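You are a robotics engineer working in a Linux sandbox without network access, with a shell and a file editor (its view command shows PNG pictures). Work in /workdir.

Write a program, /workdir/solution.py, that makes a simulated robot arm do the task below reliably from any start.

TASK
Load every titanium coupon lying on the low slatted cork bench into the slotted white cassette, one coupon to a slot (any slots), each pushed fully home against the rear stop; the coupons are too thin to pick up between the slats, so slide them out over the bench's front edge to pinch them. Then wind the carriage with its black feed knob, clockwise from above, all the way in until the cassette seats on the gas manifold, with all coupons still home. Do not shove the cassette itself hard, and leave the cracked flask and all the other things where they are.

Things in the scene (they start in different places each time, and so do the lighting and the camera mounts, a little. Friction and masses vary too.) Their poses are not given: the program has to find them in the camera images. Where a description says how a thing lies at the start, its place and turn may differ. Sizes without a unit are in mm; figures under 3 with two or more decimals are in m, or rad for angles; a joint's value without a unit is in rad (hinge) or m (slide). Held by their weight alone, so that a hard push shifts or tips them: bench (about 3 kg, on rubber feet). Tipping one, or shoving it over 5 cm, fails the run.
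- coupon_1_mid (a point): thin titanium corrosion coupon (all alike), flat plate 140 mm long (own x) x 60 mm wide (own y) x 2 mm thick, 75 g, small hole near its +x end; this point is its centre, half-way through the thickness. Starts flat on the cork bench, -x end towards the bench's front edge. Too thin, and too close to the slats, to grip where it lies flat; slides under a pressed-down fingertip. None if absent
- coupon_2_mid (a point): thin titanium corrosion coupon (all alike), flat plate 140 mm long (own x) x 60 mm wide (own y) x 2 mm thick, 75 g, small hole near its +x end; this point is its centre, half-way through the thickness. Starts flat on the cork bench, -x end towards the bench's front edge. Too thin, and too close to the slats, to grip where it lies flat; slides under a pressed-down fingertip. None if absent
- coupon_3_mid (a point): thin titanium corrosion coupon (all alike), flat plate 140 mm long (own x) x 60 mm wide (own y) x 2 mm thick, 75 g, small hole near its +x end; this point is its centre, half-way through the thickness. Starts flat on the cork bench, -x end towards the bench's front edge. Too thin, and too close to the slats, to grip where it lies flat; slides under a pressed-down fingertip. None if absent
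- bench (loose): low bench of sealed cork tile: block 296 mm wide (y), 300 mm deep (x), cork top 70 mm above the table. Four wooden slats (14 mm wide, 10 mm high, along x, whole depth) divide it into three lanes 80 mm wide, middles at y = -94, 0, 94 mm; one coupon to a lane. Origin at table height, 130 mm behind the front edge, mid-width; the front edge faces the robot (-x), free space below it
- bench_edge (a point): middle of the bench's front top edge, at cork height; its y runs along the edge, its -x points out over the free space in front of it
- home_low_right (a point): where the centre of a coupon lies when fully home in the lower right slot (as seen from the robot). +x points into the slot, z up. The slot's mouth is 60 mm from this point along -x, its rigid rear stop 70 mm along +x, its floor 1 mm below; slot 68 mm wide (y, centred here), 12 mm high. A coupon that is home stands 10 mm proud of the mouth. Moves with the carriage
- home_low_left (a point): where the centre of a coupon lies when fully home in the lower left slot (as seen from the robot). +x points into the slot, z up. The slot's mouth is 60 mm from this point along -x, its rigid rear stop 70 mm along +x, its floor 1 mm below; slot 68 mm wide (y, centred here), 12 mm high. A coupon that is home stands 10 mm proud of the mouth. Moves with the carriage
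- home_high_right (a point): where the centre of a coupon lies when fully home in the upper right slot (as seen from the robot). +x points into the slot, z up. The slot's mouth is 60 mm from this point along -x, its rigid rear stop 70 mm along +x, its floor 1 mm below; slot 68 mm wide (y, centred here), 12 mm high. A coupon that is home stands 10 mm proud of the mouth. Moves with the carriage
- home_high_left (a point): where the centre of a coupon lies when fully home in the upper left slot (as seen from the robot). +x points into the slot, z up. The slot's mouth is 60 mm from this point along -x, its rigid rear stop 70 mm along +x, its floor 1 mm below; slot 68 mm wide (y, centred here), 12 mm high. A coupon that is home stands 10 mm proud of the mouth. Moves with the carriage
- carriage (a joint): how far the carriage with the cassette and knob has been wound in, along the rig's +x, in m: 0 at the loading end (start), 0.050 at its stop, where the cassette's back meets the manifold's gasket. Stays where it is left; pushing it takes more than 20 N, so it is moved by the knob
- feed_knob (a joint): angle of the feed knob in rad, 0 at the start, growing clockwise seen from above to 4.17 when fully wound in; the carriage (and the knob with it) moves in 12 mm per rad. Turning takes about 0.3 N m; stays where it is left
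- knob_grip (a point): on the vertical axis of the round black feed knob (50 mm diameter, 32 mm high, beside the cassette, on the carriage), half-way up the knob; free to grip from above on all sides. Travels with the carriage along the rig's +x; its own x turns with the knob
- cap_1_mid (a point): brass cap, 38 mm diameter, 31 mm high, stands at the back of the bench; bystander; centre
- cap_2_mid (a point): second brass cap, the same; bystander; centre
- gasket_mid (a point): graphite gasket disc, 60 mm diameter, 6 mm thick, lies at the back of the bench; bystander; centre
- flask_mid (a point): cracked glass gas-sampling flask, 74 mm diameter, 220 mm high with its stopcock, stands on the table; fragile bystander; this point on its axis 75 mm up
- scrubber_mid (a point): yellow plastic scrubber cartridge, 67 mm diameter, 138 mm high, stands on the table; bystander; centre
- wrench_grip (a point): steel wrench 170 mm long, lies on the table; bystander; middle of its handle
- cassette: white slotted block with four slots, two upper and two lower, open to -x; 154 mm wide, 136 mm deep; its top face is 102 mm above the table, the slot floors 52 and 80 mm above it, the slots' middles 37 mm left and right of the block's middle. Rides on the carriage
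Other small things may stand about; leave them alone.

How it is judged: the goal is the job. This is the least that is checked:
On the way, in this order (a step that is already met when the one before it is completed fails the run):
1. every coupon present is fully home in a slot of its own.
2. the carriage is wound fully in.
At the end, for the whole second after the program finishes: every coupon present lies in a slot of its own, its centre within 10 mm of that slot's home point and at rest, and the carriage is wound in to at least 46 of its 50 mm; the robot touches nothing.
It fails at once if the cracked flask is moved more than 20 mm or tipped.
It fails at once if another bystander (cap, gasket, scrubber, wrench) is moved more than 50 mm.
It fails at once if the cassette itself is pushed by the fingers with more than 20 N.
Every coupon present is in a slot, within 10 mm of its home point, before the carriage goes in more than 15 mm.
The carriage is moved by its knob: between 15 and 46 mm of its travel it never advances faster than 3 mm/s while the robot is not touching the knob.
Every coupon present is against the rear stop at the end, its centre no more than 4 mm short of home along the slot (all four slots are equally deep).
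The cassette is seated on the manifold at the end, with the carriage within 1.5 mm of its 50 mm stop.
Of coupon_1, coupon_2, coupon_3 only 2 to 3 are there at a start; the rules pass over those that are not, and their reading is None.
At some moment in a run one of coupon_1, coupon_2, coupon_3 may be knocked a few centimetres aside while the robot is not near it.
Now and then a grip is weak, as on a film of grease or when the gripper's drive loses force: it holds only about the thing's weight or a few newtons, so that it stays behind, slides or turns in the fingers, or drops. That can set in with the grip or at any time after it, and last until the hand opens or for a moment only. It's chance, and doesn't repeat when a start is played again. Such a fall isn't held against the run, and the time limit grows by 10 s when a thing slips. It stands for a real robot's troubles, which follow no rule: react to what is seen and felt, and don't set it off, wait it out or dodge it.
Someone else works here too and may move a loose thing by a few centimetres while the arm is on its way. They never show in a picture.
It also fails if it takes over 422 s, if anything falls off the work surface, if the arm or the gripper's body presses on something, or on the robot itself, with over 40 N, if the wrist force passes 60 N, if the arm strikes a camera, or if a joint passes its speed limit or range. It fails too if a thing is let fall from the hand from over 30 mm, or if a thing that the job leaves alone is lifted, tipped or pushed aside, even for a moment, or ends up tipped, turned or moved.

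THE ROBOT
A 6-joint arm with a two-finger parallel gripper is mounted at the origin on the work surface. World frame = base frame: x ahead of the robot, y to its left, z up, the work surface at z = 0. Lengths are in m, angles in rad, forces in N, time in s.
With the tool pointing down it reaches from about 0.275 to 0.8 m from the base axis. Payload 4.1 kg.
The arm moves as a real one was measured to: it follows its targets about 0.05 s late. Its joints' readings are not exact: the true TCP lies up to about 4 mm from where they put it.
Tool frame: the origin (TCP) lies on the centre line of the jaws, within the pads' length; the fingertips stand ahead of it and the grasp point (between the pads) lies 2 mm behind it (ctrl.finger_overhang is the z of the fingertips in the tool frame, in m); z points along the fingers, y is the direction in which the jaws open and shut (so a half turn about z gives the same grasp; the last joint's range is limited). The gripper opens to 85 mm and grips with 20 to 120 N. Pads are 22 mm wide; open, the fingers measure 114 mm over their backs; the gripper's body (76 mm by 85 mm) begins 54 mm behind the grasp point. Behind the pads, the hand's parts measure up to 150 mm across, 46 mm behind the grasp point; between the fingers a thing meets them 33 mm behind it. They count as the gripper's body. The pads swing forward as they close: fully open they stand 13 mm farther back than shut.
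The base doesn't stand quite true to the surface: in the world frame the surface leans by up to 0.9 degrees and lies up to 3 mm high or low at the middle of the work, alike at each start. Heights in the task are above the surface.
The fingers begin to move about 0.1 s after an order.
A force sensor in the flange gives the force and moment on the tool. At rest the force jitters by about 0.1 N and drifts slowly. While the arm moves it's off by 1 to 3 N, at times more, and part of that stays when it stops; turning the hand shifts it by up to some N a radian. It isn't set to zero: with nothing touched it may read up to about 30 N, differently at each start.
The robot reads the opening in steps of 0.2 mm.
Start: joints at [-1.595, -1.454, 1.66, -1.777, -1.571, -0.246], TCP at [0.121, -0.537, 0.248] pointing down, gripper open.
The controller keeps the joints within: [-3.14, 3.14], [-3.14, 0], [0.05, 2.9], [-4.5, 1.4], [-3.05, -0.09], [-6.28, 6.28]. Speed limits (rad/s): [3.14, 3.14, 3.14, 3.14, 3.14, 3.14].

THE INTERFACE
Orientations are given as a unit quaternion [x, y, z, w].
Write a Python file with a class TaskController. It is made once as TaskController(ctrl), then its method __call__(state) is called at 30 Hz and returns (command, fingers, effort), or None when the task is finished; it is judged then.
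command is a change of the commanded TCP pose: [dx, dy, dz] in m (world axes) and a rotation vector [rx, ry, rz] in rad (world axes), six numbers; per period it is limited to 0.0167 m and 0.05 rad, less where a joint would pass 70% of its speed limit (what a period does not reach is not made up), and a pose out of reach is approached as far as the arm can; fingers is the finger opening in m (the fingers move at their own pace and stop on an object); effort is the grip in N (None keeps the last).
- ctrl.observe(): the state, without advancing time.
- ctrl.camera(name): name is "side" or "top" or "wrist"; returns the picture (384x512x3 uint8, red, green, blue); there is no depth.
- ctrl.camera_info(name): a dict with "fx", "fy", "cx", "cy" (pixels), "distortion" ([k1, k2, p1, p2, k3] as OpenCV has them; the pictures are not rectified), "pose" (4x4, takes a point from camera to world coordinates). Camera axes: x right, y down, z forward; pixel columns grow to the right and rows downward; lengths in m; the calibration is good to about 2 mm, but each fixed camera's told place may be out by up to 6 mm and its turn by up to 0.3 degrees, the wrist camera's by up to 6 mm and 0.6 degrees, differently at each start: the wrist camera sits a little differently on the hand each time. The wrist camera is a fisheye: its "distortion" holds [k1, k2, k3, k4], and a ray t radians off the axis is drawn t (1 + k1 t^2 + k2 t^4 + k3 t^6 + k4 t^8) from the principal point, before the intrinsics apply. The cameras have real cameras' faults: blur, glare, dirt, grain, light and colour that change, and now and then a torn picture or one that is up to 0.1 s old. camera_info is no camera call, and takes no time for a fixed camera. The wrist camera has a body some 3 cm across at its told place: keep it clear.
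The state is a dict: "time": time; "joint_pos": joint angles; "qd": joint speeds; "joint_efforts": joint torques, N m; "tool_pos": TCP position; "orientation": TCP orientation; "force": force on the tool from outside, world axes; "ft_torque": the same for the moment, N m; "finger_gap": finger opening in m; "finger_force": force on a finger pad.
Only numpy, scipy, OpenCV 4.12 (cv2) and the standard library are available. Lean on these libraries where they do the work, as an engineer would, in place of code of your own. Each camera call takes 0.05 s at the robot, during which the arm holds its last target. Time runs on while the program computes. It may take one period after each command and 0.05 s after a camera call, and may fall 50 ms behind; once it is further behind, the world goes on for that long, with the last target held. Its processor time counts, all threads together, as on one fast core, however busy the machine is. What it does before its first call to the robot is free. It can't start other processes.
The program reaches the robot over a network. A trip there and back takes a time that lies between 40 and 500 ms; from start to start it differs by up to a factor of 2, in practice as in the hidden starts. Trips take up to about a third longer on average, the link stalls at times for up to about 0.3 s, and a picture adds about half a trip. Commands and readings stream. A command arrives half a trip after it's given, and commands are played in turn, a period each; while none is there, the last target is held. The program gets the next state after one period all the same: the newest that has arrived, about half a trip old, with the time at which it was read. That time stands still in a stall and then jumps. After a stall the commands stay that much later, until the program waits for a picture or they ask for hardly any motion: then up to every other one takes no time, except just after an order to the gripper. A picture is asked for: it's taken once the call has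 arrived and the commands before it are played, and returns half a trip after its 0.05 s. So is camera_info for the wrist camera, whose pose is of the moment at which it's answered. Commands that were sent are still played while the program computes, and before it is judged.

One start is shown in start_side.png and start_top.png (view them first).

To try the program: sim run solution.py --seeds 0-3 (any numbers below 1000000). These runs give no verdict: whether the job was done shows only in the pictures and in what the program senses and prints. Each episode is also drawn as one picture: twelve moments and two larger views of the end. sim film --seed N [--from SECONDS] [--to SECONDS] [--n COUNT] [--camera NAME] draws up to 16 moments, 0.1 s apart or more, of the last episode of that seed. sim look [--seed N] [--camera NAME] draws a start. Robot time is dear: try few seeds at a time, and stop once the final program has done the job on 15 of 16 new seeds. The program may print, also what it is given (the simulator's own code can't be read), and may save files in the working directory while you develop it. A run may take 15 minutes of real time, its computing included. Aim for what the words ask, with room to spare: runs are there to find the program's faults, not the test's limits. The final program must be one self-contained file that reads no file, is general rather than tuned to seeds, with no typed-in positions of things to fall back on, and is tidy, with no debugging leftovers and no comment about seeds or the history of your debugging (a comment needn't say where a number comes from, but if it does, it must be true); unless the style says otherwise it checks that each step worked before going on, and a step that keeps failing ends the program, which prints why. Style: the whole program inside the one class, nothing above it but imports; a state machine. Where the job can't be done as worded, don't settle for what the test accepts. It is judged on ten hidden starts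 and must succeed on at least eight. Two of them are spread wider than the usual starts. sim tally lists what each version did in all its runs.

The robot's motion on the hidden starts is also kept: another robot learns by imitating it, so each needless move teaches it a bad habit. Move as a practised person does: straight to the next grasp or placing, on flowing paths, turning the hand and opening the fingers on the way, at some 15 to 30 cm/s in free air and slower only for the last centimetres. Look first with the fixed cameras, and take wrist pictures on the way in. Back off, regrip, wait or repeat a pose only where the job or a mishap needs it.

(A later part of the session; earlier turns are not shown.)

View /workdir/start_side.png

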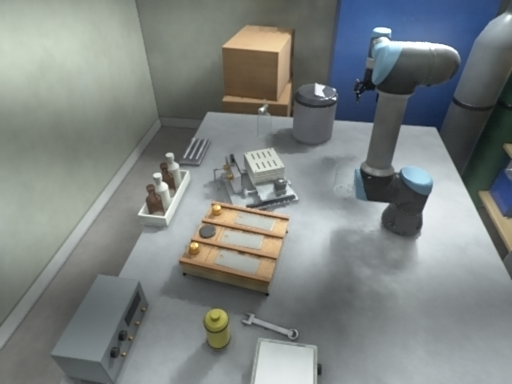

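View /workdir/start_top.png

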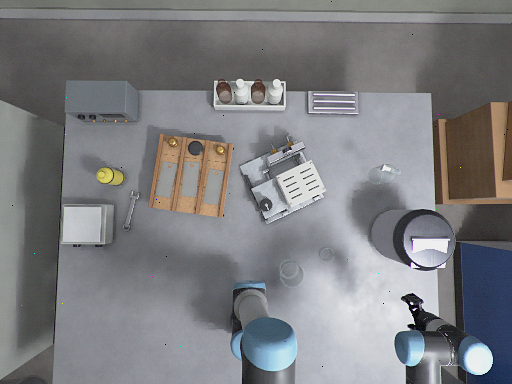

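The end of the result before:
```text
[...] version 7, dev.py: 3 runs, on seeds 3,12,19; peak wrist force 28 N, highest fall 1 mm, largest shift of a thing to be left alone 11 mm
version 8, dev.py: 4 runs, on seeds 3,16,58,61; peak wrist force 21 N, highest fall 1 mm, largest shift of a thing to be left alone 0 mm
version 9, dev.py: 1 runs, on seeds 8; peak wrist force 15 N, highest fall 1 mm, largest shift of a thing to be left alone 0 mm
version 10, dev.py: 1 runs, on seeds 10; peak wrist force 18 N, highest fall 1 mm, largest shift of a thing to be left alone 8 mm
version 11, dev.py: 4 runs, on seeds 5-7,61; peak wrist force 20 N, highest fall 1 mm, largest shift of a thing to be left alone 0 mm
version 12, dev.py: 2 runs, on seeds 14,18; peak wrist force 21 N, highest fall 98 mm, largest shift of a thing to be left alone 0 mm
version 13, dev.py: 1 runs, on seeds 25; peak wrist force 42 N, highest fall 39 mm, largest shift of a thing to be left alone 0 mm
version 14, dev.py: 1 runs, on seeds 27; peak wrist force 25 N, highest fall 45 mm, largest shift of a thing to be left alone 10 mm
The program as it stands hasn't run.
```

```bash
cd /workdir && cat -n solution.py | sed -n '276,297p;999,1120p'
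```

```bash
cd /workdir && python3 - <<'E'
import pickle,numpy as np
np.set_printoptions(precision=3,suppress=True,linewidth=190)
log,pics=pickle.load(open('d/085316_15450.pkl','rb'))
p=None
for l in log:
    if l['state']!=p: print(f"{l['time']:.1f}",l['state'],end=' | '); p=l['state']
print()
for i,q in enumerate(pics): print(i,q['tag'],end=' | ')
E
sim tally --help 2>&1 | head
```

```text
   276	        """Nearest picture edges: pixels, normals, strengths, and which are in view.
   277	        In a channel of several layers an edge may be brighter on either side."""
   278	        points = self.apply(pose, edges[:, :3])
   279	        pixels = self.project(view, points)
   280	        along = self.project(view, points + 1e-3 * edges[:, 3:6] @ pose[:3, :3].T) - pixels
   281	        brighter = self.project(view, points + 1e-3 * edges[:, 6:] @ pose[:3, :3].T) - pixels
   282	        along /= np.linalg.norm(along, axis=1, keepdims=True)
   283	        normal = along[:, ::-1] * (1, -1)
   284	        normal *= np.sign((normal * brighter).sum(axis=1, keepdims=True))
   285	        offsets = np.arange(-reach - 1, reach + 1.01, 0.25)
   286	        line = pixels[:, None] + offsets[:, None] * normal[:, None]
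   287	        profile = np.mean([cv2.remap(view[channel], (line + k * along[:, None]).astype(np.float32), None,
   288	                                     cv2.INTER_LINEAR, borderMode=cv2.BORDER_REPLICATE) for k in (-1, 0, 1)], axis=0)
   289	        slope = 4 * ndimage.gaussian_filter1d(profile, 3, axis=1, order=1, mode="nearest")
   290	        if slope.ndim == 3:
   291	            slope = np.linalg.norm(slope, axis=2)
   292	        rows, peak = np.arange(len(edges)), slope[:, 4:-4].argmax(axis=1) + 4
   293	        before, strength, after = (slope[rows, peak + k] for k in (-1, 0, 1))
   294	        shift = offsets[peak] + 0.25 * np.clip(0.5 * (before - after) / (before - 2 * strength + after - 1e-6), -1, 1)
   295	        visible = cv2.remap(view["clear"], pixels[None].astype(np.float32), None, cv2.INTER_NEAREST)[0] > 0.5
   296	        return pixels + shift[:, None] * normal, normal, strength, visible
   297	
   999	    # ---------------------------------------------------------------- mishaps
  1000	
  1001	    def slipped(self):
  1002	        """Sees whether a coupon that slipped is still between the fingers."""
  1003	        view = yield from self.wrist_picture()
  1004	        self.slipping()
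  1005	        if not self.empty() and self.find_held(view):
  1006	            return "put_back"
  1007	        yield from self.open_to(0.072)
  1008	        x, y, _ = self.relative(self.stray, self.bench)[:3, 3]
  1009	        if x > -0.02 and abs(y) < self.BENCH_HALF_WIDTH:
  1010	            self.coupons.append(self.frame(x, self.lane()))
  1011	            return "approach"
  1012	        return "search"
  1013	
  1014	    def put_back(self):
  1015	        """Lays a badly held coupon back in its lane, nose first, for a fresh pinch."""
  1016	        lane, droop = self.lane(), max(self.droop(), 0.0)
  1017	        length = self.COUPON_HALF[0] - self.apply(np.linalg.inv(self.held), self.grip_point())[0]
  1018	        nose = 2 * self.COUPON_HALF[0] - self.OVERHANG
  1019	
  1020	        def at(angle, up):
  1021	            return self.tool(self.bench, nose - length * np.cos(angle), lane, up + length * np.sin(angle),
  1022	                             at=self.grip_point())
  1023	
  1024	        legs = [(at(angle, 0.004), self.NEAR) for angle in np.linspace(droop, 0, 5)]
  1025	        if abs(self.relative(self.hand, self.bench)[1, 3] - lane) > 0.008 or self.askew():
  1026	            above = at(droop, 0.050)
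  1027	            rise = self.moved(self.hand, (0, 0, max(above[2, 3] - self.hand[2, 3], 0)))
  1028	            legs = [(rise, self.NEAR), (above, 0.2)] + legs
  1029	        if not (yield from self.glide(*legs, unless=lambda: self.slipping() and self.empty())):
  1030	            return "slipped"
  1031	        yield from self.open_to(self.PINCH_GAP)
  1032	        self.coupon = self.frame(nose - self.COUPON_HALF[0], lane)
  1033	        self.coupons.append(self.coupon)
  1034	        yield from self.glide((self.pinch_view(lane), self.NEAR))
  1035	        return "locate"
  1036	
  1037	    def search(self):
  1038	        """Looks down on the place where a coupon was lost, from farther back each time."""
  1039	        back = 0.085 + 0.04 * self.tries.get("the lost coupon is not seen", 0)
  1040	        above = self.tool(self.frame(*self.stray[:2, 3], 0, self.yaw(self.stray)), -back, 0, 0.09 + back)
  1041	        above[:2, 3] *= max(1, 0.32 / np.hypot(*above[:2, 3]))
  1042	        for pose in self.path(*self.way_out(), (above, self.FAST)):
  1043	            if pose[2, 3] > self.CASSETTE_TOP + 0.02:
  1044	                self.fingers = 0.074
  1045	            yield pose
  1046	        view = yield from self.wrist_picture()
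  1047	        if not self.find_stray(view, back + 0.035, 0.006):
  1048	            return self.retry("search", "the lost coupon is not seen")
  1049	        x, y, z = self.relative(self.stray, self.cassette)[:3, 3]
  1050	        if self.slot is not None and x > -0.02 and abs(y - self.slot[0]) < 0.01 and z > self.slot[1] - 0.01:
  1051	            return "reach_in"
  1052	        return "retrieve"
  1053	
  1054	    def reach_in(self):
  1055	        """Puts the fingertips behind a coupon that sticks out of its slot."""
  1056	        x, _, z = self.apply(self.relative(self.stray, self.cassette), (-self.COUPON_HALF[0], 0, 0))
  1057	        up = min(z - self.slot[1] - 0.001, 0.0)
  1058	        self.fingers = self.PUSH_GAP
  1059	        yield from self.glide((self.push_pose(x - 0.012, 0.030), self.FAST), (self.push_pose(x - 0.012, up), self.NEAR))
  1060	        return "push"
  1061	
  1062	    def retrieve(self):
  1063	        """Picks a fallen coupon up by the middle of its long edges and lays it in its lane."""
  1064	        a, b = self.COUPON_HALF
  1065	        level = self.level(self.stray)
  1066	        close = self.tool(level, -a, 0, 0.135 - level[2, 3], tilt=0.1)
  1067	        close[:2, 3] *= max(1, 0.31 / np.hypot(*close[:2, 3]))
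  1068	        yield from self.glide((close, self.FAST))
  1069	        view = yield from self.wrist_picture()
  1070	        if not self.find_stray(view, 0.014, 0.002):
  1071	            return self.retry("search", "the lost coupon is not seen")
  1072	        table = self.table()[2, 3]
  1073	        coupon, pitch = self.stray, np.arcsin(self.stray[2, 0])
  1074	        covered = self.occupied(self.apply(coupon, [(x, y, 0) for x in np.arange(a, -a, -0.005) for y in (-b, b)]), 0.0)
  1075	        overlap = 0.005 * covered.reshape(-1, 2).any(axis=1).sum()
  1076	        if pitch < 0.15:
  1077	            # A slight slope is poorly seen, and needs something under the nose.
  1078	            pitch = min(pitch, 0.08) if overlap and pitch > 0.04 else 0.0
  1079	            coupon = self.frame(*coupon[:2, 3], table + 0.001 + a * pitch, self.yaw(coupon), -pitch)
  1080	        x = np.clip(a - overlap - 0.025, -0.045, 0.0)
  1081	        gap, width = 0.072, 2 * b - 0.001
  1082	
  1083	        def at(up, gap):
  1084	            return self.tool(coupon, x, 0, up, tilt=0.0, at=(0, 0, self.tip(gap)))
  1085	
  1086	        self.fingers = gap
  1087	        over = self.moved(at(0.04, gap), (0, 0, max(0.0, 0.09 - at(0.04, gap)[2, 3])))
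  1088	        yield from self.glide((over, self.FAST), (at(0.02, gap), self.NEAR), (at(0.004, gap), self.NEAR))
  1089	        room = (self.apply(at(0.004, gap), (-self.PAD_HALF, 0, self.tip(gap)))[2] - table - 0.004) / np.cos(pitch)
  1090	        force = yield from self.feel(at(-0.007, gap), 0.02, (room, 1.0), 0.0008, 3.0)
  1091	        tips = self.apply(self.relative(self.measured(), coupon), (0, 0, self.tip(gap)))[2]
  1092	        self.note("table", tips, force, x, overlap)
  1093	        yield from self.glide((at(tips + (0.0001 if force else 0), width), self.NEAR), blend=0.2)
  1094	        if not (yield from self.close_on(2 * b, 25.0)):
  1095	            yield from self.open_to(gap)
  1096	            return self.retry("search", "the fallen coupon is not gripped")
  1097	        self.held = self.relative(coupon, at(tips if pitch else -0.001, width))
  1098	        back = -(overlap + 0.010) * level[:3, 0]
  1099	        lane = self.lane()
  1100	        laid = self.bench @ self.frame(a - self.OVERHANG + 0.002, lane, self.SLAT_HEIGHT + 0.004 - min(tips, 0))
  1101	        laid = laid @ np.linalg.inv(self.held)
  1102	        above = self.moved(laid, (0, 0, 0.035))
  1103	        arrived = yield from self.glide(
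  1104	            (self.moved(self.hand, back + (0, 0, 0.002)), 0.06),
  1105	            (self.moved(self.hand, back + (0, 0, above[2, 3] - self.hand[2, 3])), self.NEAR),
  1106	            (above, 0.18), (laid, self.NEAR), blend=0.6, unless=lambda: self.slipping() and self.empty())
  1107	        self.slot = None
  1108	        if not arrived:
  1109	            return self.retry("slipped", "the fallen coupon slips again")
  1110	        yield from self.open_to(self.PINCH_GAP)
  1111	        self.coupon = self.frame(a - self.OVERHANG, lane)
  1112	        self.coupons.append(self.coupon)
  1113	        yield from self.glide((self.moved(self.hand, (0, 0, 0.010)), self.NEAR),
  1114	                              (self.pinch_view(lane), self.NEAR))
  1115	        return "locate"
```

```text
0.0 survey | 0.0 approach | 4.2 locate | 4.3 slide | 10.1 locate | 10.2 pinch | 11.9 carry | 13.8 aim | 13.9 slipped | 15.1 search | 15.8 retrieve | 27.6 locate | 27.8 pinch | 29.3 carry | 31.2 aim | 31.4 insert | 36.7 push | 38.8 approach | 40.3 locate | 40.5 slide | 44.6 locate | 44.7 pinch | 46.2 carry | 47.4 aim | 47.5 insert | 52.4 push | 53.1 search | 54.2 reach_in | 56.6 push | 57.9 search | 59.0 reach_in | 61.1 push | 62.4 search | 63.5 retrieve | 74.7 locate | 74.9 slide | 80.5 locate | 80.7 slide | 86.8 locate | 86.9 slide | 92.9 locate | 93.0 slide | 99.0 locate | 99.1 done | 
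0 survey 0.3 | 1 survey 1.6 | 2 locate 4.8 | 3 locate 10.8 | 4 aim 14.4 | 5 slipped 14.8 | 6 search 16.2 | 7 retrieve 18.1 | 8 locate 28.2 | 9 aim 31.8 | 10 locate 40.9 | 11 locate 45.1 | 12 aim 47.9 | 13 search 54.7 | 14 search 59.3 | 15 search 63.9 | 16 retrieve 65.6 | 17 locate 75.3 | 18 locate 81.1 | 19 locate 87.3 | 20 locate 93.4 | 21 locate 99.5 | usage: sim tally [-h] [program]

positional arguments:
  program

options:
  -h, --help  show this help message and exit
```

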